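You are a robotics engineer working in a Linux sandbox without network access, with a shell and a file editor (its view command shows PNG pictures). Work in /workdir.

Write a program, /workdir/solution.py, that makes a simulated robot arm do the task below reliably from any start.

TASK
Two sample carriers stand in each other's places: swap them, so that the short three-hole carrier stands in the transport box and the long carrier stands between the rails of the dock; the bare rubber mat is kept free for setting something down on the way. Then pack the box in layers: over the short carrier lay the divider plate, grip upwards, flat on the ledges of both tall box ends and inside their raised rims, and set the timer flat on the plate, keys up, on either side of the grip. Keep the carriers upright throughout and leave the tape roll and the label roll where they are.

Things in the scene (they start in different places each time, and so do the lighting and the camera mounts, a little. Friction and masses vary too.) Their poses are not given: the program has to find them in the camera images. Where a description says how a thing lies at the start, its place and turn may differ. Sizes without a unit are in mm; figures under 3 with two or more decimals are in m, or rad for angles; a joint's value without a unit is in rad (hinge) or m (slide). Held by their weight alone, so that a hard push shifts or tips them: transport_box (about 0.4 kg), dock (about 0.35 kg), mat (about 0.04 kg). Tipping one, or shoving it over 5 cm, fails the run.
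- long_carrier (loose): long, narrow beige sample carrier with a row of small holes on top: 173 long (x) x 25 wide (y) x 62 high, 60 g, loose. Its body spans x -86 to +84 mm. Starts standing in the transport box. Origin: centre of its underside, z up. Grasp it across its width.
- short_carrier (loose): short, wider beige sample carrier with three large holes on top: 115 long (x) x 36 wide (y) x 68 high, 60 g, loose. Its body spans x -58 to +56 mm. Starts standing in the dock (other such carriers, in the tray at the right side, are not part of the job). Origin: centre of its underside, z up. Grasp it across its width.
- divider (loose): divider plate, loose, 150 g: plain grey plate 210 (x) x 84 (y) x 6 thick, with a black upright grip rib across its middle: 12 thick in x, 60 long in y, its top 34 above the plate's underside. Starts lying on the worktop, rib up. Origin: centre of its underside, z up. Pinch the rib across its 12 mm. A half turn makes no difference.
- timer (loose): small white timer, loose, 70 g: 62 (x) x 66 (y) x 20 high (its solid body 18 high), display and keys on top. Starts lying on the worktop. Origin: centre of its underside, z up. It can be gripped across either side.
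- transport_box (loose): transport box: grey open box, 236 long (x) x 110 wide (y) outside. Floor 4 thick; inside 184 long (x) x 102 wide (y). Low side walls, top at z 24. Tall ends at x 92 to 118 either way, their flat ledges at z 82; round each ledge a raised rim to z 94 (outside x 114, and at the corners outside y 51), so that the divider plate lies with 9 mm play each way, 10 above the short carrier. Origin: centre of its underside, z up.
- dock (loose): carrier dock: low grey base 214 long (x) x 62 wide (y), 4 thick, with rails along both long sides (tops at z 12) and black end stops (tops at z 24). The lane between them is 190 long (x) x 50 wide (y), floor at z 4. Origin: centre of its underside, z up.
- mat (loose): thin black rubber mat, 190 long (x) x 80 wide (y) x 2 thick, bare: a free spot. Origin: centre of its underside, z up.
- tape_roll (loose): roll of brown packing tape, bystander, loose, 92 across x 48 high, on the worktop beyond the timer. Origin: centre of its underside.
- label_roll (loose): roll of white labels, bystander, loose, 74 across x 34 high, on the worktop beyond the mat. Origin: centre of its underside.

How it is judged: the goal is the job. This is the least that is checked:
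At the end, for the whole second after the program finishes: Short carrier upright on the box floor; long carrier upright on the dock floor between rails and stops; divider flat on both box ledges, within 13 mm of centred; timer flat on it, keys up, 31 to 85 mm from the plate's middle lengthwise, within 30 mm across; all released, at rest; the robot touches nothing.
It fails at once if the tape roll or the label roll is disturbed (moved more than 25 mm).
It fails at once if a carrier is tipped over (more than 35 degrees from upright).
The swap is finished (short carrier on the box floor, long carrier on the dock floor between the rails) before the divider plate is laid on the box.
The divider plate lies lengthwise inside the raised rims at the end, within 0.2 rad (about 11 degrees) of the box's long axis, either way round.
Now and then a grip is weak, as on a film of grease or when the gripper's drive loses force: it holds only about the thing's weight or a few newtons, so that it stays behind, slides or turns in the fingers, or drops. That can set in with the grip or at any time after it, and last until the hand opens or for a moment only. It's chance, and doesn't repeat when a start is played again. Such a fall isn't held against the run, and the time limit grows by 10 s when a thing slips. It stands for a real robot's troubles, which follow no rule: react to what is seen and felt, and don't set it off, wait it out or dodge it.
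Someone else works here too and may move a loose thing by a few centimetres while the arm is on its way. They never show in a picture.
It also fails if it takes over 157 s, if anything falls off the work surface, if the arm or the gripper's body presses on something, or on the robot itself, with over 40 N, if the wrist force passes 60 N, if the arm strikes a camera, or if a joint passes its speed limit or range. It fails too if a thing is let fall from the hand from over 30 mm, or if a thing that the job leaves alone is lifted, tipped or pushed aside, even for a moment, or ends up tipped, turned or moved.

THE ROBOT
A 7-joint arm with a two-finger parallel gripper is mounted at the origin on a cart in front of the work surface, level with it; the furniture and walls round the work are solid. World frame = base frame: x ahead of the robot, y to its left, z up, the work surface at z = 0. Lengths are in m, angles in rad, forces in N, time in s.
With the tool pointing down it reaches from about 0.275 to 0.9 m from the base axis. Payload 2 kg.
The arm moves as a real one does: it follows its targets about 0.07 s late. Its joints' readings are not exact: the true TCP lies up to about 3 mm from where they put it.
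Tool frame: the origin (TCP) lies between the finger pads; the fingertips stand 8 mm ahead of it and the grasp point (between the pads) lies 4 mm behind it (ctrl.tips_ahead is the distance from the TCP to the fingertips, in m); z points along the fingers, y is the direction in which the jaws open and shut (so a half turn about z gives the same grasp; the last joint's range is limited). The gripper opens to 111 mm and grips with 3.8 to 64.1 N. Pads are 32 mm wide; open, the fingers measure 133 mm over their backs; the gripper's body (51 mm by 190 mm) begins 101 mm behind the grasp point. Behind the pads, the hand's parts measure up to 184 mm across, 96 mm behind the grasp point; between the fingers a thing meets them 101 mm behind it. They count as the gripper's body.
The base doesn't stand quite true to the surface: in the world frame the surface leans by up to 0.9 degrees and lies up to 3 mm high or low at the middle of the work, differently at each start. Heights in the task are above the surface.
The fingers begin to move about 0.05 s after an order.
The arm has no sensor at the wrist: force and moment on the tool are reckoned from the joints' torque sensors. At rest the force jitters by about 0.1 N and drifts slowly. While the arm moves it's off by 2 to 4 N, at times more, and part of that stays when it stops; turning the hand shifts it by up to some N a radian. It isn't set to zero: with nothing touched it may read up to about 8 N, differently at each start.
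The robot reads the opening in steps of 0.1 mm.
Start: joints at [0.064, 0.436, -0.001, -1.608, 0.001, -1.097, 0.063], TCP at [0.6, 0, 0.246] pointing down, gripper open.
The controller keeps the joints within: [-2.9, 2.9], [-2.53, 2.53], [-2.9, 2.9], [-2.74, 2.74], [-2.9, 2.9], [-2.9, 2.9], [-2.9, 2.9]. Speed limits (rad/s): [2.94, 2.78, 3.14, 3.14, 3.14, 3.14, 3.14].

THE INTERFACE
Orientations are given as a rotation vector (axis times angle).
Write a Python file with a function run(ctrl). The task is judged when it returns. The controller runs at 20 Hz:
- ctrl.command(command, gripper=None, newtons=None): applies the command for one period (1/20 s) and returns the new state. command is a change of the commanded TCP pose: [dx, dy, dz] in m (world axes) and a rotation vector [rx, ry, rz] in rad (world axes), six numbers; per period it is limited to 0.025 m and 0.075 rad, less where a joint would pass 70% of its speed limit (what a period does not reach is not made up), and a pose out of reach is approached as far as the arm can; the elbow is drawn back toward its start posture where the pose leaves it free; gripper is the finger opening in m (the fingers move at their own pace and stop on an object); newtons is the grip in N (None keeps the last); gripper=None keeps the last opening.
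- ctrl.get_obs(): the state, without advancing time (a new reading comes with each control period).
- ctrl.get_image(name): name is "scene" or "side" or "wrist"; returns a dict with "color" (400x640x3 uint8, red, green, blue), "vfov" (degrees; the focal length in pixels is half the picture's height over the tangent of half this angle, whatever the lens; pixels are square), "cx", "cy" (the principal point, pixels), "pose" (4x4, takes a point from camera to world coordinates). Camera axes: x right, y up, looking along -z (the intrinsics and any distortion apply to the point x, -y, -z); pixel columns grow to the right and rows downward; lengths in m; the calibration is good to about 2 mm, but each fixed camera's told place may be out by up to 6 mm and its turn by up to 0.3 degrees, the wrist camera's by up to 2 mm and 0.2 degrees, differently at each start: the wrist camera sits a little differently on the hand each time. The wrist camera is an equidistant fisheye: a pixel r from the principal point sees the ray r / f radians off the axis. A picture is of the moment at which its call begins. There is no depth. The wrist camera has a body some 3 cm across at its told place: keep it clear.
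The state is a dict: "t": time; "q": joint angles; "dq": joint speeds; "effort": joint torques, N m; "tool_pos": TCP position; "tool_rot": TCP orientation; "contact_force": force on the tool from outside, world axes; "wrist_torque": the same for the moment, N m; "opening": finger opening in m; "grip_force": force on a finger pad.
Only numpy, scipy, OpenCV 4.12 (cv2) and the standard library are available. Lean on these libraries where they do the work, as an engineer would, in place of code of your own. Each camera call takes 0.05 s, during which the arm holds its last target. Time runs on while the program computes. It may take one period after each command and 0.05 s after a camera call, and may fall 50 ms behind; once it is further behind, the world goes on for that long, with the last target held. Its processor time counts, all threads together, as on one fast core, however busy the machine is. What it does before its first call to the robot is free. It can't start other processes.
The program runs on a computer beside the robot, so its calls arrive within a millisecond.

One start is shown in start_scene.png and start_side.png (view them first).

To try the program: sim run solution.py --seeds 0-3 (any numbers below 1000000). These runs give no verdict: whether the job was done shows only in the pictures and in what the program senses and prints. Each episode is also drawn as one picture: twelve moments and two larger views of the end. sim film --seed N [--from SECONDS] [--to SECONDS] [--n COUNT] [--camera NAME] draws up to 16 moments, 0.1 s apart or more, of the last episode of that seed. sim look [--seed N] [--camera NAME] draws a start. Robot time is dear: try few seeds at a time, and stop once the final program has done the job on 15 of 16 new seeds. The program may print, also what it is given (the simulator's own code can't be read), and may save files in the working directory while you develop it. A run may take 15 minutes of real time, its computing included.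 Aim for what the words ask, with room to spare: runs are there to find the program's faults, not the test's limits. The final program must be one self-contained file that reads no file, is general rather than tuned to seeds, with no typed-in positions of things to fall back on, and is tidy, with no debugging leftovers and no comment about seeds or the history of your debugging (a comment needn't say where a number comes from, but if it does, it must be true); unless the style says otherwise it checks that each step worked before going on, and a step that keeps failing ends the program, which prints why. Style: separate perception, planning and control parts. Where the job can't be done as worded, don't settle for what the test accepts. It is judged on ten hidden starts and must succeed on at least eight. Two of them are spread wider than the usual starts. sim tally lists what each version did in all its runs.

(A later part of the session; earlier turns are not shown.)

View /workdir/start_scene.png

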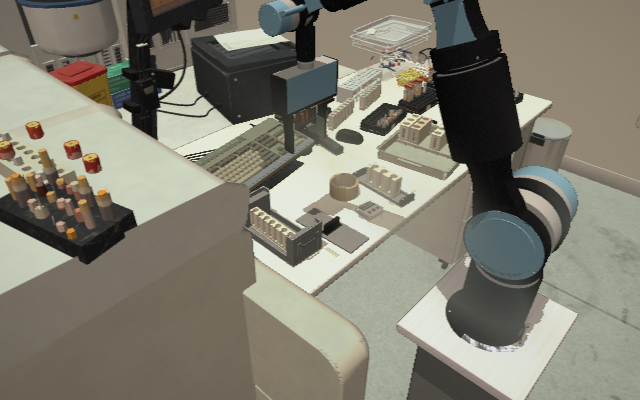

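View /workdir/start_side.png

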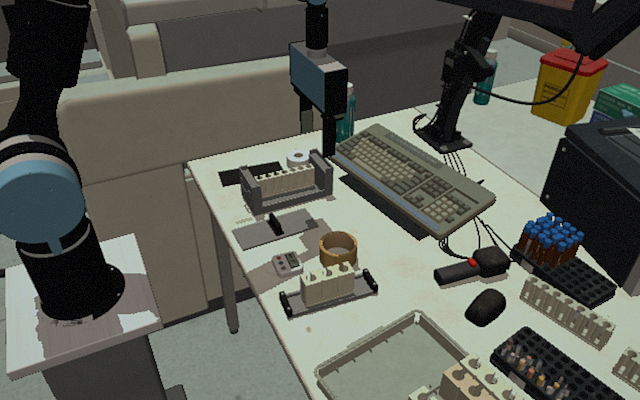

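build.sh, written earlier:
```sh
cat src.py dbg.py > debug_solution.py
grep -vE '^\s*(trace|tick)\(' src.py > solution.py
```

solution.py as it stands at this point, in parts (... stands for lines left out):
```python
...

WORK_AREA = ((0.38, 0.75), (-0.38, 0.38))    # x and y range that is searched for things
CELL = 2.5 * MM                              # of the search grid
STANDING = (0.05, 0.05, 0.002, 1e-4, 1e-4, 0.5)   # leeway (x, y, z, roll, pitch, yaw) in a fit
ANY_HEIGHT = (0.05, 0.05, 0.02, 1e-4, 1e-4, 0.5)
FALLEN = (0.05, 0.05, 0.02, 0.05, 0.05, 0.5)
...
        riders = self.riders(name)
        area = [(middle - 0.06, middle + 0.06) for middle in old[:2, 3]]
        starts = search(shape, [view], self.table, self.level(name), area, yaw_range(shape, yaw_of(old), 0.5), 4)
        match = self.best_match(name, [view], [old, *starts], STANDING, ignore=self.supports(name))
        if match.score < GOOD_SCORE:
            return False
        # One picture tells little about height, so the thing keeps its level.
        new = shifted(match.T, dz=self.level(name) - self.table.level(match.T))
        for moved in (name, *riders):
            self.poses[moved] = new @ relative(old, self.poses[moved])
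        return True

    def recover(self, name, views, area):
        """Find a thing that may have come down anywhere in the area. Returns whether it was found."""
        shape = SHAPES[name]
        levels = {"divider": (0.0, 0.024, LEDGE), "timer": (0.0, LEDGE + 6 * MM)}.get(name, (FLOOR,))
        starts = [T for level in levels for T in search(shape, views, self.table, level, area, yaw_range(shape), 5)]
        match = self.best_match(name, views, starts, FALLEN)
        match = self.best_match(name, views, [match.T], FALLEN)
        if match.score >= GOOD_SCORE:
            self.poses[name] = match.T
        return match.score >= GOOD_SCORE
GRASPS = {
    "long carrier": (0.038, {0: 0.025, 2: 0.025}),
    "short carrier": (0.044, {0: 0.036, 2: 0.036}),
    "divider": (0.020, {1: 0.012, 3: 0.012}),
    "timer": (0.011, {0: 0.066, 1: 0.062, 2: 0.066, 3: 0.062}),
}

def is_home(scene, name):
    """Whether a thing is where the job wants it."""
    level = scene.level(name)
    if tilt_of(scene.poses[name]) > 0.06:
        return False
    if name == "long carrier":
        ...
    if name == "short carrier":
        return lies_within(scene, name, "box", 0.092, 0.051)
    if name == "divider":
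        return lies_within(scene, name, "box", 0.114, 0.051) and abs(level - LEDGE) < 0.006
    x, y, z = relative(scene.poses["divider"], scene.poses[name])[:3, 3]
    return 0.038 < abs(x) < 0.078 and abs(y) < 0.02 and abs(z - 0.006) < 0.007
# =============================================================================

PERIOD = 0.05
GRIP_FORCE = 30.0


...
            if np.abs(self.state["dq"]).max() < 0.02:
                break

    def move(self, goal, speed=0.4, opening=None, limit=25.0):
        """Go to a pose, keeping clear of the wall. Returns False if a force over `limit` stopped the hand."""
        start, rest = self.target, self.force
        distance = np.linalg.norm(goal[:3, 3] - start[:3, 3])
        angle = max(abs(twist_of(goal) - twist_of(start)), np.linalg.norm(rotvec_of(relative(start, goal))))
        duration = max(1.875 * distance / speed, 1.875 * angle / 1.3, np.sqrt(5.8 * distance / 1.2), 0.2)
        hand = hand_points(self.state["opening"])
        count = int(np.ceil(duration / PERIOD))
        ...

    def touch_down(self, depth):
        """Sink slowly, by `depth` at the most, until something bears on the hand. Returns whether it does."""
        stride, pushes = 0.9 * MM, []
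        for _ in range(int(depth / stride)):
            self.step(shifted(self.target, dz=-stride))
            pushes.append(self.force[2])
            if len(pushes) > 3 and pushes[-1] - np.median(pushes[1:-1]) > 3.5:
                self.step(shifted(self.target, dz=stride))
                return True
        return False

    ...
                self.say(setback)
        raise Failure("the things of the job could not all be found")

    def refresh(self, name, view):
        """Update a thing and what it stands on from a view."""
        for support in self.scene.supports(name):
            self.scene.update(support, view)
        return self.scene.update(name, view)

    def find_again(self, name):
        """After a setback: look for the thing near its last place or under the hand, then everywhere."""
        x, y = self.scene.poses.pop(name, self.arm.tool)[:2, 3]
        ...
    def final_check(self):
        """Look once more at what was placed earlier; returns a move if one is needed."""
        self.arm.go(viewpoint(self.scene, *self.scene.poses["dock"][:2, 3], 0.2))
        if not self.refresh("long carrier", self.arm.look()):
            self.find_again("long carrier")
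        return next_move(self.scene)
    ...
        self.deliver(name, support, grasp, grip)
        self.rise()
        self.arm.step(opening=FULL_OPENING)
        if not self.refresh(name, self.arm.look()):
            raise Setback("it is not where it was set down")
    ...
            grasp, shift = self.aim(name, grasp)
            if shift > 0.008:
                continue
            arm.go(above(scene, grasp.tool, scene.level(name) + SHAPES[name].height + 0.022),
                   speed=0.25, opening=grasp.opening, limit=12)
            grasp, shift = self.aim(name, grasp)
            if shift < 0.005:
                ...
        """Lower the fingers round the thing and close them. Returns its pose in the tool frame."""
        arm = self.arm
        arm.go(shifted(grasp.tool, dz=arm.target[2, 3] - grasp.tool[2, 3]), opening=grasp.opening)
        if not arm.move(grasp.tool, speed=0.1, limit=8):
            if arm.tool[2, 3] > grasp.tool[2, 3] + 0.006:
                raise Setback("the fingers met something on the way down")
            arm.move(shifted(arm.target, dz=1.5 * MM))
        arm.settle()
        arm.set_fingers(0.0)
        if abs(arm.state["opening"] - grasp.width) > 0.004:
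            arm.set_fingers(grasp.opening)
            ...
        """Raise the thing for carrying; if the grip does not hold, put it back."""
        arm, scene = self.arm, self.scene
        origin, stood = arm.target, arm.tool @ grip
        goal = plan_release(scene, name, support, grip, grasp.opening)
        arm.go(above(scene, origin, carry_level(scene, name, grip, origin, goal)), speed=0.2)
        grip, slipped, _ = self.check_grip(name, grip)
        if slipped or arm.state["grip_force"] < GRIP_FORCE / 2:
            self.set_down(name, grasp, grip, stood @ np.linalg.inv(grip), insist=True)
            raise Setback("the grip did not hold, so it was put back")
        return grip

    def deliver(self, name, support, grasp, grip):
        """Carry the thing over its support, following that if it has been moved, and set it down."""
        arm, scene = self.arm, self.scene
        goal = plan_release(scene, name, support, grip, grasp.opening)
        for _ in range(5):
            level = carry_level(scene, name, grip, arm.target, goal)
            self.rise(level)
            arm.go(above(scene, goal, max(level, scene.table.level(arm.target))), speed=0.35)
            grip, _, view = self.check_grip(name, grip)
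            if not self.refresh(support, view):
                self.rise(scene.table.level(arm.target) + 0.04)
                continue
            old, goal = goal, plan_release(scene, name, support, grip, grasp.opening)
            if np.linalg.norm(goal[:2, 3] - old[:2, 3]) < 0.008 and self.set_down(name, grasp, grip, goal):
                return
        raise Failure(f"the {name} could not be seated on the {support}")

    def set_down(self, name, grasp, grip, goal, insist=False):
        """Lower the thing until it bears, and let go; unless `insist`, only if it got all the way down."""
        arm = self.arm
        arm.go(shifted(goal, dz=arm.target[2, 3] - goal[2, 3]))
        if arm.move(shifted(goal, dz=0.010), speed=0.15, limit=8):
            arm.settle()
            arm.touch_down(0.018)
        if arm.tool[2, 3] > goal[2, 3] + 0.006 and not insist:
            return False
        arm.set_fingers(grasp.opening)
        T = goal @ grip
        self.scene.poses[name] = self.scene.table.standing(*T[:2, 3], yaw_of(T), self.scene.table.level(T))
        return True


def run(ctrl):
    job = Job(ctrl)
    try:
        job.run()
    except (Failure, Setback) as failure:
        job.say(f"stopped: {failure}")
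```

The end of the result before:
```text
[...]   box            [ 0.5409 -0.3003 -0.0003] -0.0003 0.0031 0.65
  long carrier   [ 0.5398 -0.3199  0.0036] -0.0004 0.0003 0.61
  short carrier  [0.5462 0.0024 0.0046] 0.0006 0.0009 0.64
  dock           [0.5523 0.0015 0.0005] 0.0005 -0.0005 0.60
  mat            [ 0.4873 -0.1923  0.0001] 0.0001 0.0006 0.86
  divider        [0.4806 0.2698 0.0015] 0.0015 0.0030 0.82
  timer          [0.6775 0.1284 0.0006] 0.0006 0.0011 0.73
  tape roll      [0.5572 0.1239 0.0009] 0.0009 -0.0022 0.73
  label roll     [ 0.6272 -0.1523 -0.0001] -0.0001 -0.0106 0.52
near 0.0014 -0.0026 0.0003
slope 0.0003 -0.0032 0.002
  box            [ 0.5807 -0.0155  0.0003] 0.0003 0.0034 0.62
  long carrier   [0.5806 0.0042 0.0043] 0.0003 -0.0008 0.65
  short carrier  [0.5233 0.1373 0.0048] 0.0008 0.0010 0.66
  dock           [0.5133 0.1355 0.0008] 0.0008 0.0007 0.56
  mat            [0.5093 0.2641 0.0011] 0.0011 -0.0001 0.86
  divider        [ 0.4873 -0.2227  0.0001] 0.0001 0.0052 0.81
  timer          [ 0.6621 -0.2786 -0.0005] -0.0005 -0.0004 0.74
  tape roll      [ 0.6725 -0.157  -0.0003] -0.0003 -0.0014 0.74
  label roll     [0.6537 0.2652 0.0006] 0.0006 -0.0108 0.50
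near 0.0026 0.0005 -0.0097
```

```bash
cd /workdir; python3 - <<'E'
s=open('src.py').read()
def rep(a,b):
    global s
    assert s.count(a)==1,a
    s=s.replace(a,b)
rep("STANDING = (0.05, 0.05, 0.002,","STANDING = (0.05, 0.05, 0.003,")
rep('''        match = self.best_match(name, [view], [old, *starts], STANDING, ignore=self.supports(name))
''','''        kept = self.best_match(name, [view], [old], STANDING, ignore=self.supports(name))
        other = self.best_match(name, [view], starts, STANDING, ignore=self.supports(name))
        match = other if other.evidence > kept.evidence + 0.05 * abs(kept.evidence) else kept
''')
rep('''        # One picture tells little about height, so the thing keeps its level.
        new = shifted(match.T, dz=self.level(name) - self.table.level(match.T))
        for moved in (name, *riders):
            self.poses[moved] = new @ relative(old, self.poses[moved])
        return True
''','''        for moved in (name, *riders):
            self.poses[moved] = match.T @ relative(old, self.poses[moved])
        return True

    def refresh(self, name, view):
        """Update a thing, and what it stands on, from a view. Returns whether the thing was found."""
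        old = self.poses[name]
        for support in self.supports(name):
            self.update(support, view)
        self.poses[name] = old
        return self.update(name, view)
''')
a=s.index("    def refresh(self, name, view):\n        \"\"\"Update a thing and what");b=s.index("    def find_again")
s=s[:a]+s[b:]
s=s.replace("not self.refresh(","not self.scene.refresh(")
rep('''    level = scene.level(name)
    if tilt_of''','''    if tilt_of''')
rep('''        return lies_within(scene, name, "box", 0.114, 0.051) and abs(level - LEDGE) < 0.006''',
'''        height = relative(scene.poses["box"], scene.poses[name])[2, 3]
        return lies_within(scene, name, "box", 0.114, 0.051) and abs(height - LEDGE) < 0.006''')
rep('"divider": (0.020,','"divider": (0.021,')
rep("GRIP_FORCE = 30.0","GRIP_FORCE = 15.0    # light enough that a held thing slides before the wrist is overloaded")
rep("def move(self, goal, speed=0.4, opening=None, limit=25.0):","def move(self, goal, speed=0.4, acceleration=1.0, opening=None, limit=25.0):")
rep("np.sqrt(5.8 * distance / 1.2)","np.sqrt(5.8 * distance / acceleration)")
rep("stride, pushes = 0.9 * MM, []","stride, pushes = 0.45 * MM, []")
rep('''            if len(pushes) > 3 and pushes[-1] - np.median(pushes[1:-1]) > 3.5:
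                self.step(shifted(self.target, dz=stride))
''','''            if pushes[-1] - np.median(pushes) > 3.0:
                self.step(shifted(self.target, dz=stride))
''')
rep("0.45 * MM, []","0.45 * MM, [self.force[2]]")
rep('''SHAPES[name].height + 0.022),
                   speed=0.25, opening''','''SHAPES[name].height + 0.02),
                   speed=0.25, acceleration=0.6, opening''')
rep('''        if not arm.move(grasp.tool, speed=0.1, limit=8):
            if arm.tool[2, 3] > grasp.tool[2, 3] + 0.006:
                raise Setback("the fingers met something on the way down")
            arm.move(shifted(arm.target, dz=1.5 * MM))
        arm.settle()
''','''        tip_room = GRASPS[name][0] - arm.ctrl.tips_ahead
        feel = tip_room < 0.006    # so near the surface, find it by touch
        if not arm.move(shifted(grasp.tool, dz=0.004 * feel), speed=0.07, acceleration=0.3, limit=8):
            raise Setback("the fingers met something on the way down")
        if feel:
            arm.settle()
            error = arm.tool[2, 3] + tip_room - grasp.tool[2, 3] if arm.touch_down(0.013) else 0.0
            trace("down", "fingers", np.array([0, 0, error]))
            self.scene.poses[name] = shifted(self.scene.poses[name], dz=error)
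            arm.go(shifted(grasp.tool, dz=error))
        arm.settle()
''')
rep('''error = arm.tool[2, 3] + tip_room - grasp.tool[2, 3] if arm.touch_down(0.013) else 0.0''','''touched = arm.touch_down(0.013)
            error = arm.tool[2, 3] + tip_room - grasp.tool[2, 3] if touched else 0.0''')
a=s.index("        goal = plan_release(scene, name, support, grip, grasp.opening)\n        for _ in range(5)");b=s.index("def run(ctrl)")
s=s[:a]+'''        goal = plan_release(scene, name, support, grip, grasp.opening)
        for _ in range(5):
            self.rise(carry_level(scene, name, grip, arm.target, goal))
            # The divider hides the box below it, so the hand stands back to look.
            stand = goal @ pose((-0.05 if name == "divider" else 0, 0, 0))
            arm.go(above(scene, stand, scene.table.level(arm.target)), speed=0.35)
            grip, _, view = self.check_grip(name, grip)
            if not scene.refresh(support, view):
                self.rise(scene.table.level(arm.target) + 0.04)
                continue
            old, goal = goal, plan_release(scene, name, support, grip, grasp.opening)
            if np.linalg.norm(goal[:2, 3] - old[:2, 3]) < 0.008:
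                if self.lower(goal):
                    return self.let_go(name, grasp, goal @ grip)
                self.say(f"the {name} bears too high")
        raise Failure(f"the {name} could not be seated on the {support}")

    def lower(self, goal):
        """Lower the held thing until it bears. Returns whether it got all the way down."""
        arm = self.arm
        arm.go(shifted(goal, dz=arm.target[2, 3] - goal[2, 3]), acceleration=0.6)
        if not arm.move(shifted(goal, dz=0.006), speed=0.12, acceleration=0.3, limit=8):
            return False
        arm.settle()
        arm.touch_down(0.014)
        trace("down", "thing", arm.tool[:3, 3] - goal[:3, 3])
        return True

    def let_go(self, name, grasp, T):
        """Open the fingers; the thing should then stand at T."""
        table = self.scene.table
        self.arm.set_fingers(grasp.opening)
        self.scene.poses[name] = table.standing(*T[:2, 3], yaw_of(T), table.level(T))


'''+s[b:]
rep('''            self.set_down(name, grasp, grip, stood @ np.linalg.inv(grip), insist=True)
''','''            self.lower(stood @ np.linalg.inv(grip))
            self.let_go(name, grasp, stood)
''')
open('src.py','w').write(s)
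E
sh build.sh; sim run debug_solution.py --seeds 0-3 > out.txt; cut -c1-170 out.txt
```

```text
seed 0: ran (73.36 s, 2.06 s of it while the program computed)
  peaks (forces smoothed over 0.04 s; joint_speed as a share of its limit): {'wrist_N': 17.84, 'joint_speed': 0.39}
  printed:
       6.7 survey box v [ 0.538 -0.158  0.001] -0.13 s=0.60 e=443 
       6.7 survey long carrier v [ 0.538 -0.153  0.004] -0.14 s=0.61 e=226 
       6.7 survey short carrier v [0.588 0.309 0.013] 0.09 s=0.51 e=100 
       6.7 survey dock v [0.564 0.304 0.008] 0.08 s=0.51 e=192 
       6.7 survey mat v [0.536 0.001 0.002] -0.21 s=0.83 e=228 
       6.7 survey divider v [0.545 0.149 0.005] 0.63 s=0.75 e=267 
       6.7 survey timer v [ 0.537 -0.297 -0.003] -0.01 s=0.67 e=152 
       6.7 survey tape roll v [ 0.662 -0.302 -0.004] 0.00 s=0.80 e=122 
       6.7 survey label roll v [ 0.678 -0.035  0.002] 0.00 s=0.72 e=121 
    [  6.7 s] short carrier -> mat
       11.9 update dock v4 [0.567 0.302 0.008] 0.08 s=0.54 e=54 d=[ 3.4 -2.2  0.1] r=[-0.     0.     0.001]
       11.9 update short carrier v4 [0.591 0.307 0.012] 0.09 s=0.46 e=29 d=[ 2.2 -3.  -0.4] r=[-0.     0.     0.001]
       12.8 update dock v5 [0.567 0.301 0.008] 0.08 s=0.59 e=53 d=[ 0.2 -0.6 -0.2] r=[0.    0.    0.003]
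       12.8 update short carrier v5 [0.591 0.307 0.011] 0.09 s=0.49 e=29 d=[-0.1 -0.4 -0.8] r=[ 0.    -0.    -0.003]
       15.2 hand short carrier v6 [0.593 0.306 0.069] 0.09 s=0.45 e=18 d=[ 0.5 -1.3  0.3] r=[ 0.002 -0.004  0.   ]
       17.0 hand short carrier v7 [ 0.536 -0.001  0.06 ] -0.21 s=0.46 e=19 d=[ 1.1 -1.3  0.6] r=[ 0.002 -0.011  0.   ]
       17.0 update mat v7 [ 0.536 -0.002  0.003] -0.21 s=0.75 e=31 d=[ 1.  -2.6 -0. ] r=[-0.    -0.    -0.002]
       19.0 down thing [-0.2 -0.4  1.2] F [1.6 2.7 6.3]
       20.4 update short carrier v8 [ 0.535 -0.003  0.006] -0.21 s=0.64 e=51 d=[-0.6 -1.2  0.8] r=[ 0.  0. -0.]
    [ 20.4 s] long carrier -> dock
       21.6 update box v9 [ 0.537 -0.16   0.002] -0.13 s=0.61 e=98 d=[-0.6 -2.8  2. ] r=[-0.     0.    -0.003]
       21.6 update long carrier v9 [ 0.537 -0.154  0.005] -0.14 s=0.61 e=65 d=[-1.5 -2.4  0.9] r=[-0.    -0.    -0.004]
       22.5 update box v10 [ 0.537 -0.161  0.002] -0.13 s=0.62 e=82 d=[-0.1 -0.6 -0.3] r=[-0.  0. -0.]
       22.5 update long carrier v10 [ 0.537 -0.155  0.006] -0.14 s=0.51 e=39 d=[ 0.1 -0.5  0.4] r=[-0.  0.  0.]
       25.5 hand long carrier v11 [ 0.538 -0.156  0.119] -0.14 s=0.45 e=25 d=[ 1.6 -1.3  0.5] r=[ 0.002 -0.021 -0.002]
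       28.3 hand long carrier v12 [0.568 0.299 0.127] 0.08 s=0.46 e=25 d=[ 0.4 -1.4  0. ] r=[ 0.002 -0.006 -0.002]
       28.3 update dock v12 [0.566 0.302 0.007] 0.08 s=0.53 e=38 d=[-0.9  1.  -0.7] r=[-0.     0.     0.001]
       31.3 down thing [ 0.2 -0.1 -2. ] F [ 0.4  4.2 10.2]
       32.8 update dock v13 [0.566 0.303 0.006] 0.08 s=0.60 e=77 d=[-0.   0.3 -0.9] r=[ 0.    -0.    -0.002]
       32.8 update long carrier v13 [0.567 0.302 0.01 ] 0.08 s=0.48 e=44 d=[ 0.  -0.5 -1.3] r=[0.    0.    0.001]
    [ 32.8 s] short carrier -> box
       34.6 update short carrier v14 [ 0.536 -0.003  0.006] -0.21 s=0.64 e=51 d=[0.1 0.1 0.1] r=[-0.  0.  0.]
       35.5 update short carrier v15 [ 0.536 -0.003  0.006] -0.21 s=0.59 e=40 d=[ 0.2 -0.6  0.5] r=[0.    0.    0.001]
       38.4 hand short carrier v16 [ 0.535 -0.005  0.122] -0.21 s=0.45 e=19 d=[ 0.  -1.6  0.2] r=[0.003 0.002 0.   ]
       39.5 hand short carrier v17 [ 0.537 -0.164  0.119] -0.13 s=0.35 e=11 d=[ 1.3 -1.5  1. ] r=[ 0.003 -0.012  0.002]
       39.5 update box v17 [ 0.537 -0.16   0.003] -0.13 s=0.59 e=81 d=[-0.1  0.7  1.2] r=[ 0.     0.    -0.002]
       42.3 down thing [ 0.1  0.1 -0.3] F [2.2 6.8 8.7]
       43.7 update box v18 [ 0.537 -0.16   0.003] -0.13 s=0.63 e=102 d=[-0.  -0.2 -0.2] r=[0.    0.    0.002]
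       43.7 update short carrier v18 [ 0.537 -0.16   0.006] -0.13 s=0.55 e=41 d=[-0.3 -0.4 -1. ] r=[0. 0. 0.]
    [ 43.7 s] divider -> box
       46.4 update divider v19 [0.546 0.147 0.005] 0.63 s=0.81 e=85 d=[-0.8 -1.8 -0.9] r=[-0.     0.    -0.002]
       47.5 update divider v20 [0.546 0.146 0.004] 0.62 s=0.80 e=81 d=[-0.5 -0.7 -0.1] r=[ 0.  0. -0.]
       50.2 hand divider v21 [0.545 0.144 0.126] 0.62 s=0.75 e=64 d=[-1.4 -0.2 -0.1] r=[0.009 0.001 0.001]
       52.2 hand divider v22 [ 0.542 -0.112  0.121] -0.13 s=0.71 e=59 d=[-1.4  0.1 -0.3] r=[0.008 0.    0.   ]
       52.2 update box v22 [ 0.536 -0.158  0.003] -0.13 s=0.54 e=69 d=[-1.   1.6 -0.1] r=[-0. -0.  0.]
       55.3 down thing [ 0.  -0.1 -0.8] F [ 3.5 -3.1 11.9]
       56.5 update box v23 [ 0.535 -0.159  0.003] -0.13 s=0.51 e=80 d=[-0.4 -0.9 -0.3] r=[-0.    -0.     0.001]
       56.5 update divider v23 [ 0.535 -0.159  0.083] -0.13 s=0.74 e=72 d=[-1.3  0.4 -1.4] r=[-0. -0.  0.]
    [ 56.5 s] timer -> divider
       57.7 update timer v24 [ 0.534 -0.297 -0.001] -0.01 s=0.72 e=49 d=[-2.9  0.1  0.8] r=[ 0.    -0.     0.006]
       58.8 update timer v25 [ 0.533 -0.298 -0.   ] -0.01 s=0.71 e=48 d=[-0.7 -0.8  1.1] r=[ 0. -0.  0.]
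       60.7 down fingers [0.  0.  0.4] F [ 7.8 -2.3 12.3]
       62.6 hand timer v26 [ 0.532 -0.297  0.136] -0.00 s=0.77 e=48 d=[-1.1  1.1 -1.9] r=[ 0.034 -0.003  0.003]
       65.3 hand timer v27 [ 0.477 -0.153  0.138] 1.44 s=0.78 e=48 d=[-1.   1.1 -2. ] r=[ 0.032 -0.002  0.004]
       65.3 update box v27 [ 0.538 -0.16   0.002] -0.13 s=0.35 e=26 d=[ 2.2 -0.4 -0.3] r=[-0. -0. -0.]
       65.3 update divider v27 [ 0.536 -0.16   0.083] -0.13 s=0.76 e=65 d=[ 1.2 -0.6 -0.4] r=[ 0.     0.    -0.001]
       67.8 down thing [ 0.2 -0.2  0.7] F [2.1 3.7 7.2]
       69.3 update box v28 [ 0.537 -0.16   0.003] -0.13 s=0.55 e=77 d=[-0.7  0.3  1. ] r=[-0.    -0.    -0.001]
       69.3 update divider v28 [ 0.536 -0.16   0.083] -0.13 s=0.79 e=89 d=[ 0.7 -0.2 -1. ] r=[-0.     0.     0.002]
       69.3 update timer v28 [ 0.48  -0.154  0.089] 1.44 s=0.77 e=53 d=[-1.  -0.7  0. ] r=[0.    0.    0.005]
       72.0 update dock v29 [0.566 0.304 0.006] 0.08 s=0.61 e=85 d=[ 0.   1.4 -0.6] r=[-0. -0. -0.]
       72.0 update long carrier v29 [0.566 0.303 0.009] 0.09 s=0.55 e=58 d=[-0.   1.7 -0.7] r=[0.    0.    0.004]
    [ 72.0 s] done
      END long carrier [-0.  -0.5  3.5] 0.007
      END short carrier [-0.3 -0.2  3.3] -0.002
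      END divider [-1.2  0.9 79.7] 0.001
      END timer [-56.3  -1.    6. ] -1.567
      LOG logs/18904_1631.pkl
seed 1: ran (82.83 s, 2.23 s of it while the program computed)
  peaks (forces smoothed over 0.04 s; joint_speed as a share of its limit): {'wrist_N': 18.16, 'joint_speed': 0.35}
  printed:
       6.7 survey box v [0.548 0.016 0.001] 0.15 s=0.54 e=375 
       6.7 survey long carrier v [0.544 0.035 0.005] 0.17 s=0.63 e=241 
       6.7 survey short carrier v [0.624 0.34  0.006] 0.02 s=0.61 e=135 
       6.7 survey dock v [0.621 0.341 0.004] -0.02 s=0.58 e=211 
       6.7 survey mat v [ 0.527 -0.3   -0.002] 0.01 s=0.83 e=231 
       6.7 survey divider v [ 0.599  0.211 -0.   ] 0.20 s=0.77 e=289 
       6.7 survey timer v [ 0.563 -0.15  -0.001] 0.25 s=0.72 e=166 
       6.7 survey tape roll v [ 0.685 -0.13  -0.003] 0.00 s=0.78 e=115 
       6.7 survey label roll v [ 0.675 -0.287 -0.004] 0.00 s=0.76 e=133 
    [  6.7 s] short carrier -> mat
       12.0 update dock v4 [0.625 0.338 0.001] -0.02 s=0.56 e=69 d=[ 3.9 -2.8 -1.7] r=[ 0.    -0.     0.004]
       12.0 update short carrier v4 [0.627 0.337 0.005] 0.02 s=0.53 e=41 d=[ 2.8 -3.  -1.1] r=[-0.    -0.     0.004]
       12.9 update dock v5 [0.625 0.337 0.002] -0.02 s=0.53 e=45 d=[-0.2 -0.6  1.2] r=[ 0.    -0.    -0.002]
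       12.9 update short carrier v5 [0.627 0.337 0.006] 0.02 s=0.51 e=35 d=[ 0.3 -0.6  0.5] r=[-0.    -0.     0.001]
       15.6 hand short carrier v6 [0.626 0.339 0.124] 0.02 s=0.45 e=19 d=[-0.9  0.8  0.8] r=[-0.002  0.009 -0.008]
       19.1 hand short carrier v7 [ 0.524 -0.299  0.118] -0.00 s=0.49 e=22 d=[-2.8  0.7  0. ] r=[-0.002  0.031 -0.01 ]
       19.1 update mat v7 [ 0.525 -0.302 -0.001] 0.01 s=0.75 e=32 d=[-2.  -1.7  0.7] r=[ 0.    -0.    -0.003]
       21.6 down thing [ 0.3 -0.3  3.8] F [ 1.1 -3.7  9.9]
       22.9 update short carrier v8 [ 0.524 -0.307  0.003] -0.02 s=0.65 e=52 d=[-0.5 -5.4  1.5] r=[ 0.     0.    -0.028]
    [ 22.9 s] long carrier -> dock
       25.2 update box v9 [0.548 0.014 0.002] 0.15 s=0.61 e=99 d=[ 0.6 -2.1  1.3] r=[-0.     0.    -0.003]
       25.2 update long carrier v9 [0.544 0.033 0.005] 0.17 s=0.68 e=77 d=[-0.2 -2.2  0.8] r=[-0.    -0.    -0.003]
       26.1 update box v10 [0.549 0.014 0.001] 0.15 s=0.62 e=87 d=[ 0.2 -0.6 -1.1] r=[-0.  0. -0.]
       26.1 update long carrier v10 [0.544 0.033 0.005] 0.17 s=0.60 e=50 d=[ 0.  -0.5 -0.6] r=[0.    0.    0.001]
       29.0 hand long carrier v11 [0.544 0.033 0.12 ] 0.17 s=0.55 e=33 d=[-0.1  0.3  0.1] r=[-0.     0.001 -0.   ]
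       30.8 hand long carrier v12 [0.625 0.333 0.122] -0.02 s=0.47 e=25 d=[0.1 0.2 0.2] r=[-0.    -0.001  0.   ]
       30.8 update dock v12 [0.625 0.338 0.002] -0.02 s=0.53 e=44 d=[-0.2  0.5  0.2] r=[ 0. -0. -0.]
       34.3 down thing [ 0.1 -0.  -7. ] F [-0.4 -4.  -0.1]
       35.8 update dock v13 [0.625 0.338 0.002] -0.02 s=0.59 e=80 d=[ 0.2  0.3 -0.5] r=[ 0. -0. -0.]
       35.8 update long carrier v13 [0.625 0.333 0.005] -0.01 s=0.55 e=58 d=[ 0.1  0.1 -3.3] r=[-0.    -0.     0.003]
    [ 35.8 s] short carrier -> box
       39.0 update short carrier v14 [ 0.524 -0.307  0.003] -0.02 s=0.63 e=50 d=[-0.1  0.  -0.1] r=[ 0.     0.    -0.001]
       39.8 update short carrier v15 [ 0.525 -0.307  0.004] -0.02 s=0.62 e=43 d=[ 0.3 -0.4  1.7] r=[0.    0.    0.001]
       42.7 hand short carrier v16 [ 0.524 -0.307  0.116] -0.02 s=0.52 e=24 d=[-0.3  0.3 -0.1] r=[-0.     0.004  0.   ]
       45.1 hand short carrier v17 [0.549 0.014 0.118] 0.15 s=0.54 e=25 d=[0.3 0.3 0.2] r=[-0.    -0.003  0.   ]
       45.1 update box v17 [0.548 0.014 0.001] 0.15 s=0.60 e=83 d=[-0.4  0.2  0.5] r=[0.    0.    0.002]
       47.9 down thing [ 0.3 -0.3  0.3] F [ 0.9 -1.6 13.9]
       49.3 update box v18 [0.548 0.014 0.001] 0.15 s=0.64 e=105 d=[-0.1  0.   0.1] r=[ 0.     0.    -0.001]
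       49.3 update short carrier v18 [0.549 0.015 0.008] 0.15 s=0.61 e=48 d=[0.2 0.7 2.4] r=[ 0.     0.    -0.003]
    [ 49.3 s] divider -> box
       52.3 update divider v19 [0.6   0.208 0.001] 0.20 s=0.80 e=84 d=[ 0.  -2.8 -1. ] r=[-0.     0.     0.006]
       54.0 update divider v20 [0.6   0.208 0.   ] 0.20 s=0.77 e=78 d=[ 0.2 -0.3 -0.5] r=[-0.     0.    -0.002]
       57.2 hand divider v21 [0.6   0.207 0.119] 0.20 s=0.69 e=57 d=[-0.8 -0.2 -0.5] r=[-0.009  0.003 -0.   ]
       62.4 hand divider v22 [0.541 0.064 0.118] -2.99 s=0.75 e=64 d=[-0.5 -1.  -0.5] r=[ 0.01   0.007 -0.001]
       62.4 update box v22 [0.549 0.014 0.001] 0.15 s=0.65 e=90 d=[ 0.2 -0.4  0.1] r=[-0.     0.     0.001]
       65.3 down thing [ 0.5 -0.   0.2] F [-4.5 -1.5  1.3]
       67.0 update box v23 [0.548 0.014 0.001] 0.15 s=0.62 e=99 d=[-0.6 -0.1 -0. ] r=[-0.     0.    -0.002]
       67.0 update divider v23 [0.549 0.015 0.081] -3.00 s=0.64 e=56 d=[-0.6 -1.5 -2.4] r=[-0.    -0.    -0.004]
    [ 67.0 s] timer -> divider
       68.2 update timer v24 [ 0.562 -0.153 -0.   ] 0.26 s=0.77 e=53 d=[-1.1 -2.1  0.2] r=[ 0.   -0.    0.01]
       69.4 update timer v25 [ 0.562 -0.153 -0.   ] 0.26 s=0.74 e=51 d=[-0.4 -0.7  0. ] r=[ 0.    -0.    -0.004]
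       71.2 down fingers [0. 0. 1.] F [-5.3 -0.6 18.3]
       73.2 hand timer v26 [ 0.562 -0.153  0.134] 0.26 s=0.79 e=49 d=[ 0.7  1.  -2.2] r=[ 0.036 -0.001  0.001]
       76.0 hand timer v27 [0.491 0.007 0.135] 1.72 s=0.79 e=49 d=[ 0.9  1.4 -2.7] r=[ 0.042 -0.001  0.003]
       76.0 update box v27 [0.549 0.015 0.003] 0.15 s=0.48 e=44 d=[1.1 1.  1.3] r=[0.    0.    0.001]
       76.0 update divider v27 [0.548 0.015 0.081] -2.99 s=0.64 e=51 d=[ 0.5 -0.6  0.1] r=[-0.    -0.     0.003]
       78.7 down thing [ 0.5 -0.3 -0.7] F [ 0.2 -3.1 11.3]
       80.0 update box v28 [0.548 0.013 0.003] 0.16 s=0.38 e=38 d=[-0.9 -2.   0.1] r=[-0.     0.     0.015]
       80.0 update divider v28 [0.548 0.007 0.081] -2.94 s=0.63 e=62 d=[ 0.9  6.6 -0.1] r=[-0.     0.     0.035]
       80.0 update timer v28 [ 0.492 -0.003  0.088] 1.77 s=0.78 e=54 d=[-9.8  1.5  0.7] r=[0.    0.    0.051]
       81.5 update dock v29 [0.624 0.34  0.001] -0.02 s=0.61 e=86 d=[-1.3  1.6 -1. ] r=[0.    0.    0.002]
       81.5 update long carrier v29 [0.624 0.335 0.003] -0.02 s=0.63 e=72 d=[-1.2  2.1 -2.3] r=[ 0.     0.    -0.002]
    [ 81.5 s] done
      END long carrier [-0.  -4.6  2.5] 0.001
      END short carrier [0.3 0.7 6.4] -0.002
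      END divider [-1.3 -5.3 78.3] 0.036
      END timer [56.7 -1.6  6.7] -1.57
      LOG logs/18921_1630.pkl
seed 2: ran (79.71 s, 2.41 s of it while the program computed)
  peaks (forces smoothed over 0.04 s; joint_speed as a share of its limit): {'wrist_N': 21.3, 'joint_speed': 0.31}; upsets: ['divider was moved 19 mm at 9.8 s']
  printed:
       6.7 survey box v [0.506 0.168 0.003] -0.11 s=0.64 e=482 
       6.7 survey long carrier v [0.508 0.179 0.006] -0.08 s=0.69 e=279 
       6.7 survey short carrier v [ 0.529 -0.165  0.   ] -0.15 s=0.58 e=149 
       6.7 survey dock v [ 0.532 -0.166 -0.004] -0.12 s=0.57 e=240 
       6.7 survey mat v [0.555 0.3   0.003] -0.35 s=0.89 e=231 
       6.7 survey divider v [ 0.485 -0.28  -0.005] -0.14 s=0.78 e=281 
       6.7 survey timer v [ 0.524 -0.046 -0.002] 0.00 s=0.77 e=189 
       6.7 survey tape roll v [ 0.644 -0.034 -0.002] 0.00 s=0.82 e=154 
       6.7 survey label roll v [0.692 0.247 0.004] -0.00 s=0.75 e=121 
    [  6.7 s] short carrier -> mat
       10.7 update dock v4 [ 0.531 -0.167 -0.003] -0.12 s=0.62 e=82 d=[-0.7 -1.3  0. ] r=[ 0.    -0.     0.001]
       10.7 update short carrier v4 [ 0.528 -0.166  0.002] -0.16 s=0.60 e=47 d=[-0.7 -1.4  1.4] r=[ 0.     0.    -0.001]
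       11.6 update dock v5 [ 0.531 -0.167 -0.002] -0.12 s=0.62 e=62 d=[-0.3 -0.5  1.9] r=[-0.     0.    -0.001]
       11.6 update short carrier v5 [ 0.528 -0.166  0.002] -0.16 s=0.53 e=34 d=[-0.1 -0.1 -0. ] r=[ 0.     0.    -0.001]
       14.5 hand short carrier v6 [ 0.529 -0.168  0.115] -0.16 s=0.52 e=23 d=[ 1.2 -1.3  0.9] r=[ 0.002 -0.014  0.   ]
       17.1 hand short carrier v7 [0.555 0.298 0.121] -0.35 s=0.44 e=18 d=[ 0.2 -1.3  0.8] r=[ 0.003 -0.001  0.   ]
       17.1 update mat v7 [0.556 0.299 0.003] -0.35 s=0.75 e=33 d=[ 1.4 -0.5 -0.7] r=[-0.     0.    -0.005]
       19.9 down thing [ 0.1 -0.1 -0.1] F [-2.8 -1.2 10.8]
       21.4 update short carrier v8 [0.555 0.298 0.004] -0.35 s=0.64 e=48 d=[-0.3 -1.3 -1. ] r=[-0.    -0.    -0.003]
    [ 21.4 s] long carrier -> dock
       22.9 update box v9 [0.507 0.168 0.002] -0.11 s=0.62 e=100 d=[ 1.4 -0.1 -0. ] r=[ 0.     0.    -0.003]
       22.9 update long carrier v9 [0.508 0.179 0.004] -0.08 s=0.62 e=66 d=[ 0.6 -1.  -1.9] r=[-0.    -0.    -0.002]
       23.8 update box v10 [0.507 0.167 0.001] -0.11 s=0.59 e=81 d=[ 0.2 -0.2 -0.7] r=[ 0.    -0.    -0.001]
       23.8 update long carrier v10 [0.508 0.178 0.004] -0.08 s=0.54 e=42 d=[ 0.1 -0.2  0. ] r=[ 0. -0.  0.]
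       26.8 hand long carrier v11 [0.508 0.177 0.118] -0.08 s=0.53 e=31 d=[-0.2 -1.1  0.3] r=[ 0.002  0.004 -0.002]
       28.8 hand long carrier v12 [ 0.531 -0.168  0.112] -0.12 s=0.47 e=27 d=[ 0.5 -1.1  0.2] r=[ 0.002 -0.007 -0.002]
       28.8 update dock v12 [ 0.531 -0.166 -0.003] -0.13 s=0.55 e=40 d=[ 0.3  1.2 -1.5] r=[ 0.     0.    -0.006]
       31.6 down thing [ 0.  -0.1 -0.6] F [-2.2  1.7 15.4]
       33.0 update dock v13 [ 0.531 -0.167 -0.003] -0.12 s=0.64 e=84 d=[-0.1 -0.8  0.4] r=[ 0.    -0.     0.006]
       33.0 update long carrier v13 [ 0.531 -0.167  0.   ] -0.13 s=0.56 e=55 d=[ 0.  -0.9 -0.6] r=[-0.    -0.    -0.001]
    [ 33.0 s] short carrier -> box
       35.3 update short carrier v14 [0.555 0.298 0.004] -0.35 s=0.65 e=50 d=[-0.1  0.1 -0. ] r=[ 0. -0.  0.]
       36.2 update short carrier v15 [0.556 0.298 0.005] -0.35 s=0.61 e=40 d=[ 0.4 -0.2  0.9] r=[0.    0.    0.002]
       39.1 hand short carrier v16 [0.555 0.296 0.12 ] -0.35 s=0.46 e=19 d=[-0.4 -1.5  0.5] r=[0.003 0.01  0.   ]
       40.5 hand short carrier v17 [0.507 0.166 0.118] -0.11 s=0.53 e=24 d=[ 0.2 -1.4  0.3] r=[0.003 0.001 0.   ]
       40.5 update box v17 [0.507 0.168 0.002] -0.11 s=0.60 e=83 d=[-0.3  0.2  0.8] r=[0.    0.    0.001]
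       43.3 down thing [ 0.1  0.2 -0.7] F [-2.8 -0.8  9.9]
       44.8 update box v18 [0.507 0.168 0.002] -0.11 s=0.63 e=102 d=[-0. -0. -0.] r=[0.    0.    0.001]
       44.8 update short carrier v18 [0.507 0.167 0.005] -0.11 s=0.62 e=48 d=[-0.1 -0.7 -0.4] r=[ 0.     0.    -0.002]
    [ 44.8 s] divider -> box
       47.8 update divider v19 [ 0.5   -0.287 -0.005] -0.14 s=0.74 e=77 d=[15.3 -5.3  0.4] r=[-0.    -0.     0.002]
       48.8 update divider v20 [ 0.499 -0.287 -0.005] -0.14 s=0.74 e=76 d=[-0.2 -0.1 -0.1] r=[-0.    -0.    -0.001]
       50.4 update divider v21 [ 0.499 -0.288 -0.005] -0.14 s=0.73 e=72 d=[-0.1 -0.7  0.4] r=[-0. -0.  0.]
       53.1 hand divider v22 [ 0.498 -0.289  0.113] -0.14 s=0.74 e=63 d=[-1.2 -1.1  0.6] r=[ 0.008  0.001 -0.003]
       58.2 hand divider v23 [0.503 0.117 0.118] 3.03 s=0.71 e=60 d=[-1.3 -1.   0.4] r=[-0.004 -0.003 -0.001]
       58.2 update box v23 [0.508 0.168 0.002] -0.11 s=0.61 e=83 d=[1.1 0.8 0.2] r=[ 0.     0.    -0.001]
       61.4 down thing [ 0.1 -0.1 -1.8] F [-4.9  0.7  7.3]
       63.0 update box v24 [0.508 0.169 0.001] -0.11 s=0.61 e=96 d=[ 0.2  0.3 -0.7] r=[0.    0.    0.002]
       63.0 update divider v24 [0.51  0.168 0.081] 3.03 s=0.74 e=69 d=[-1.5 -0.6 -2.7] r=[-0.     0.    -0.002]
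    [ 63.0 s] timer -> divider
       65.8 update timer v25 [ 0.524 -0.047 -0.003] 0.00 s=0.72 e=49 d=[-0.3 -1.2 -1.4] r=[-0.    -0.    -0.001]
       67.5 update timer v26 [ 0.524 -0.047 -0.003] -0.00 s=0.72 e=49 d=[-0.2 -0.5 -0.2] r=[ 0.    -0.    -0.005]
       69.4 down fingers [0.  0.  1.7] F [-2.8  2.9 17.6]
       71.3 hand timer v27 [ 0.525 -0.049  0.134] -0.01 s=0.78 e=48 d=[ 1.1 -1.3 -0.3] r=[-0.    -0.049 -0.002]
       72.8 hand timer v28 [0.454 0.172 0.138] -0.12 s=0.75 e=45 d=[ 1.  -1.3 -0.3] r=[ 0.    -0.044 -0.002]
       72.8 update box v28 [0.508 0.168 0.001] -0.11 s=0.43 e=36 d=[-0.6 -0.7  0.1] r=[-0.    -0.     0.001]
       72.8 update divider v28 [0.508 0.168 0.081] 3.03 s=0.76 e=65 d=[1.8 0.1 0.1] r=[ 0.    -0.     0.001]
       74.8 down thing [ 0.  -0.   1.4] F [-4.9 -0.2 20. ]
       76.1 update box v29 [0.507 0.168 0.001] -0.11 s=0.55 e=78 d=[-0.7  0.1  0.1] r=[-0.    -0.    -0.001]
       76.1 update divider v29 [0.508 0.168 0.081] 3.03 s=0.78 e=88 d=[-0.7 -0.  -0.4] r=[-0.  0. -0.]
       76.1 update timer v29 [0.451 0.173 0.087] -0.12 s=0.74 e=51 d=[-0.6 -1.1 -0.8] r=[ 0.    -0.    -0.004]
       78.4 update dock v30 [ 0.532 -0.166 -0.003] -0.12 s=0.63 e=84 d=[0.6 0.8 0.1] r=[0. 0. 0.]
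       78.4 update long carrier v30 [ 0.532 -0.167  0.001] -0.13 s=0.57 e=57 d=[1.  0.9 0.3] r=[ 0.    -0.    -0.002]
    [ 78.4 s] done
      END long carrier [ 0.6 -0.   3.2] -0.009
      END short carrier [-0.1 -0.7  3.7] -0.003
      END divider [ 0.8  1.  79.7] -0.003
      END timer [57.6  1.3  5.4] -0.003
      LOG logs/18917_1633.pkl
seed 3: ran (78.38 s, 1.48 s of it while the program computed)
  peaks (forces smoothed over 0.04 s; joint_speed as a share of its limit): {'wrist_N': 20.11, 'joint_speed': 0.38}
  printed:
       6.7 survey box v [0.538 0.205 0.   ] 0.04 s=0.59 e=424 
       6.7 survey long carrier v [0.536 0.197 0.005] 0.05 s=0.60 e=219 
       6.7 survey short carrier v [ 0.603 -0.07   0.002] -0.08 s=0.52 e=126 
       6.7 survey dock v [ 0.606 -0.072 -0.003] -0.09 s=0.57 e=241 
       6.7 survey mat v [ 0.564 -0.291 -0.007] 0.41 s=0.87 e=244 
       6.7 survey divider v [ 0.501 -0.168 -0.005] -0.25 s=0.74 e=277 
       6.7 survey timer v [ 0.507  0.06  -0.002] 0.04 s=0.72 e=171 
       6.7 survey tape roll v [ 0.628  0.054 -0.001] -0.00 s=0.80 e=149 
       6.7 survey label roll v [ 0.694 -0.23  -0.004] -0.00 s=0.79 e=130 
    [  6.7 s] short carrier -> mat
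       9.5 update dock v4 [ 0.605 -0.075 -0.003] -0.09 s=0.63 e=84 d=[-0.8 -3.   0.1] r=[-0.    -0.     0.001]
       9.5 update short carrier v4 [ 0.602 -0.073  0.002] -0.07 s=0.51 e=35 d=[-1.  -3.3  0.7] r=[-0.    -0.     0.002]
       10.3 update dock v5 [ 0.605 -0.075 -0.001] -0.09 s=0.64 e=66 d=[-0.2 -0.5  2. ] r=[ 0.    -0.     0.001]
       10.3 update short carrier v5 [ 0.602 -0.073  0.003] -0.07 s=0.49 e=29 d=[ 0.3 -0.4  0.8] r=[ 0. -0. -0.]
       12.7 hand short carrier v6 [ 0.605 -0.074  0.059] -0.07 s=0.41 e=15 d=[ 0.9 -1.   1.4] r=[ 0.002 -0.006  0.001]
       14.6 hand short carrier v7 [ 0.566 -0.292  0.053] 0.41 s=0.34 e=11 d=[ 0.7 -1.   1.5] r=[ 0.002 -0.002 -0.   ]
       14.6 update mat v7 [ 0.562 -0.293 -0.005] 0.41 s=0.73 e=29 d=[-2.7 -1.3  1.5] r=[ 0.    -0.     0.002]
       16.6 down thing [0.5 0.1 1.7] F [-0.4  2.2 10. ]
       18.0 update short carrier v8 [ 0.563 -0.293 -0.002] 0.41 s=0.56 e=41 d=[0.6 0.1 0.5] r=[ 0. -0. -0.]
    [ 18.0 s] long carrier -> dock
       20.5 update box v9 [0.54  0.204 0.   ] 0.04 s=0.63 e=105 d=[ 1.9 -2.2 -0.5] r=[-0.    -0.    -0.002]
       20.5 update long carrier v9 [0.537 0.196 0.001] 0.04 s=0.56 e=55 d=[ 1.  -1.9 -3. ] r=[-0.    -0.    -0.003]
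       21.4 update box v10 [ 0.541  0.203 -0.   ] 0.04 s=0.61 e=81 d=[ 0.2 -0.5 -0.4] r=[-0.    -0.    -0.001]
       21.4 update long carrier v10 [0.537 0.196 0.002] 0.05 s=0.50 e=38 d=[ 0.3 -0.5  0.2] r=[-0. -0.  0.]
       24.4 hand long carrier v11 [0.538 0.195 0.118] 0.04 s=0.46 e=25 d=[ 0.8 -0.9  0.6] r=[ 0.001 -0.011 -0.001]
       26.1 hand long carrier v12 [ 0.606 -0.075  0.114] -0.09 s=0.43 e=23 d=[ 0.8 -0.9  0.7] r=[ 0.001 -0.011 -0.001]
       26.1 update dock v12 [ 0.605 -0.075 -0.001] -0.09 s=0.56 e=40 d=[-0.1  0.2 -0.3] r=[-0.  0.  0.]
       29.1 down thing [ 0.5 -0.  -1.5] F [-0.5  1.4 16.6]
       30.5 update dock v13 [ 0.605 -0.075 -0.002] -0.09 s=0.60 e=77 d=[ 0.1  0.1 -1.1] r=[-0.    -0.    -0.001]
       30.5 update long carrier v13 [ 0.606 -0.075  0.002] -0.09 s=0.50 e=47 d=[ 0.5 -0.1 -1.2] r=[ 0.    -0.    -0.001]
    [ 30.5 s] short carrier -> box
       32.4 update short carrier v14 [ 0.563 -0.293 -0.002] 0.41 s=0.55 e=40 d=[-0.   0.   0.1] r=[ 0. -0. -0.]
       33.3 update short carrier v15 [ 0.563 -0.293 -0.001] 0.41 s=0.52 e=33 d=[-0.  -0.4  0.9] r=[ 0. -0.  0.]
       36.2 hand short carrier v16 [ 0.565 -0.294  0.112] 0.41 s=0.34 e=10 d=[ 1.  -1.   1.2] r=[ 0.002 -0.011  0.001]
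       39.0 hand short carrier v17 [0.542 0.201 0.118] 0.04 s=0.40 e=15 d=[ 0.6 -1.1  1.3] r=[ 0.002 -0.005  0.   ]
       39.0 update box v17 [ 0.54   0.204 -0.   ] 0.04 s=0.58 e=78 d=[-0.2  0.6  0.4] r=[-0.    -0.    -0.001]
       42.0 down thing [ 0.5  0.1 -1.6] F [-1.9  1.8 18. ]
       43.5 update box v18 [0.54  0.204 0.   ] 0.04 s=0.62 e=101 d=[ 0.1 -0.2  0.2] r=[-0.     0.     0.001]
       43.5 update short carrier v18 [0.54  0.204 0.003] 0.04 s=0.49 e=33 d=[ 0.1 -0.1 -1.2] r=[ 0.    -0.     0.002]
    [ 43.5 s] divider -> box
       46.8 update divider v19 [ 0.499 -0.171 -0.003] -0.25 s=0.76 e=79 d=[-2.  -2.9  1.3] r=[ 0.    -0.     0.005]
       48.5 update divider v20 [ 0.498 -0.171 -0.004] -0.25 s=0.71 e=69 d=[-0.2 -0.6 -0.3] r=[ 0.    -0.     0.002]
       51.7 hand divider v21 [ 0.498 -0.171  0.11 ] -0.25 s=0.68 e=56 d=[-1.1  0.3 -3.2] r=[-0.012  0.001  0.001]
       56.5 hand divider v22 [0.543 0.152 0.114] -3.12 s=0.71 e=59 d=[-0.7  0.  -2.8] r=[-0.015 -0.002 -0.002]
       56.5 update box v22 [ 0.539  0.205 -0.   ] 0.04 s=0.64 e=87 d=[-0.9  1.7 -0.2] r=[-0.    -0.    -0.002]
       59.3 down thing [0.7 0.2 1.9] F [-1.6  1.1  5.4]
       60.9 update box v23 [ 0.54   0.206 -0.001] 0.04 s=0.55 e=84 d=[ 0.3  0.3 -0.6] r=[-0.     0.     0.001]
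       60.9 update divider v23 [0.541 0.204 0.08 ] -3.12 s=0.60 e=52 d=[-1.5  0.5 -1.8] r=[-0.     0.    -0.019]
    [ 60.9 s] timer -> divider
       62.2 update timer v24 [ 0.507  0.06  -0.002] 0.04 s=0.65 e=42 d=[ 0.3 -0.2 -0.9] r=[ 0.    -0.    -0.007]
       63.4 update timer v25 [ 0.508  0.06  -0.003] 0.04 s=0.69 e=46 d=[ 0.4 -0.7 -0.8] r=[-0.    -0.    -0.001]
       65.3 down fingers [0.  0.  0.2] F [-6.3  1.9 24.2]
       67.3 hand timer v26 [0.509 0.058 0.133] 0.02 s=0.75 e=46 d=[ 1.1 -2.3 -2.2] r=[-0.054 -0.001  0.003]
       70.6 hand timer v27 [0.482 0.201 0.13 ] -1.57 s=0.75 e=46 d=[ 1.2 -2.  -6.9] r=[-0.038 -0.001 -0.002]
       70.6 update box v27 [ 0.541  0.204 -0.   ] 0.04 s=0.47 e=43 d=[ 1.6 -1.3  0.3] r=[-0.    -0.     0.003]
       70.6 update divider v27 [0.541 0.203 0.082] -3.12 s=0.62 e=48 d=[-0.7  0.3  1.6] r=[-0.     0.     0.006]
       73.6 down thing [ 0.7 -0.  -3.5] F [ 0.3 -0.6  7.7]
       75.0 update box v28 [ 0.54   0.204 -0.001] 0.04 s=0.58 e=91 d=[-0.9 -0.  -0.3] r=[-0.    -0.    -0.003]
       75.0 update divider v28 [0.541 0.203 0.082] -3.12 s=0.56 e=53 d=[-0.8  0.3  0.1] r=[0.    0.    0.004]
       75.0 update timer v28 [0.486 0.202 0.085] -1.57 s=0.76 e=53 d=[-0.1  1.6 -2.4] r=[-0.    -0.    -0.019]
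       77.0 update dock v29 [ 0.606 -0.073 -0.002] -0.09 s=0.60 e=76 d=[0.6 1.5 0.7] r=[-0.    -0.    -0.001]
       77.0 update long carrier v29 [ 0.606 -0.074  0.001] -0.09 s=0.48 e=42 d=[ 0.8  1.3 -0.4] r=[-0.    -0.     0.003]
    [ 77.0 s] done
      END long carrier [ 0.7 -0.5  2.8] 0.004
      END short carrier [0.1 0.1 2.6] 0.001
      END divider [ 1.1 -0.1 82.1] -0.014
      END timer [55.3 -0.5  3.8] 1.551
      LOG logs/18911_1635.pkl
seed 0 drawn, picture: /workdir/pics/film_22_0.png
seed 1 drawn, picture: /workdir/pics/film_22_1.png
seed 2 drawn, picture: /workdir/pics/film_22_2.png
seed 3 drawn, picture: /workdir/pics/film_22_3.png
4 run
```

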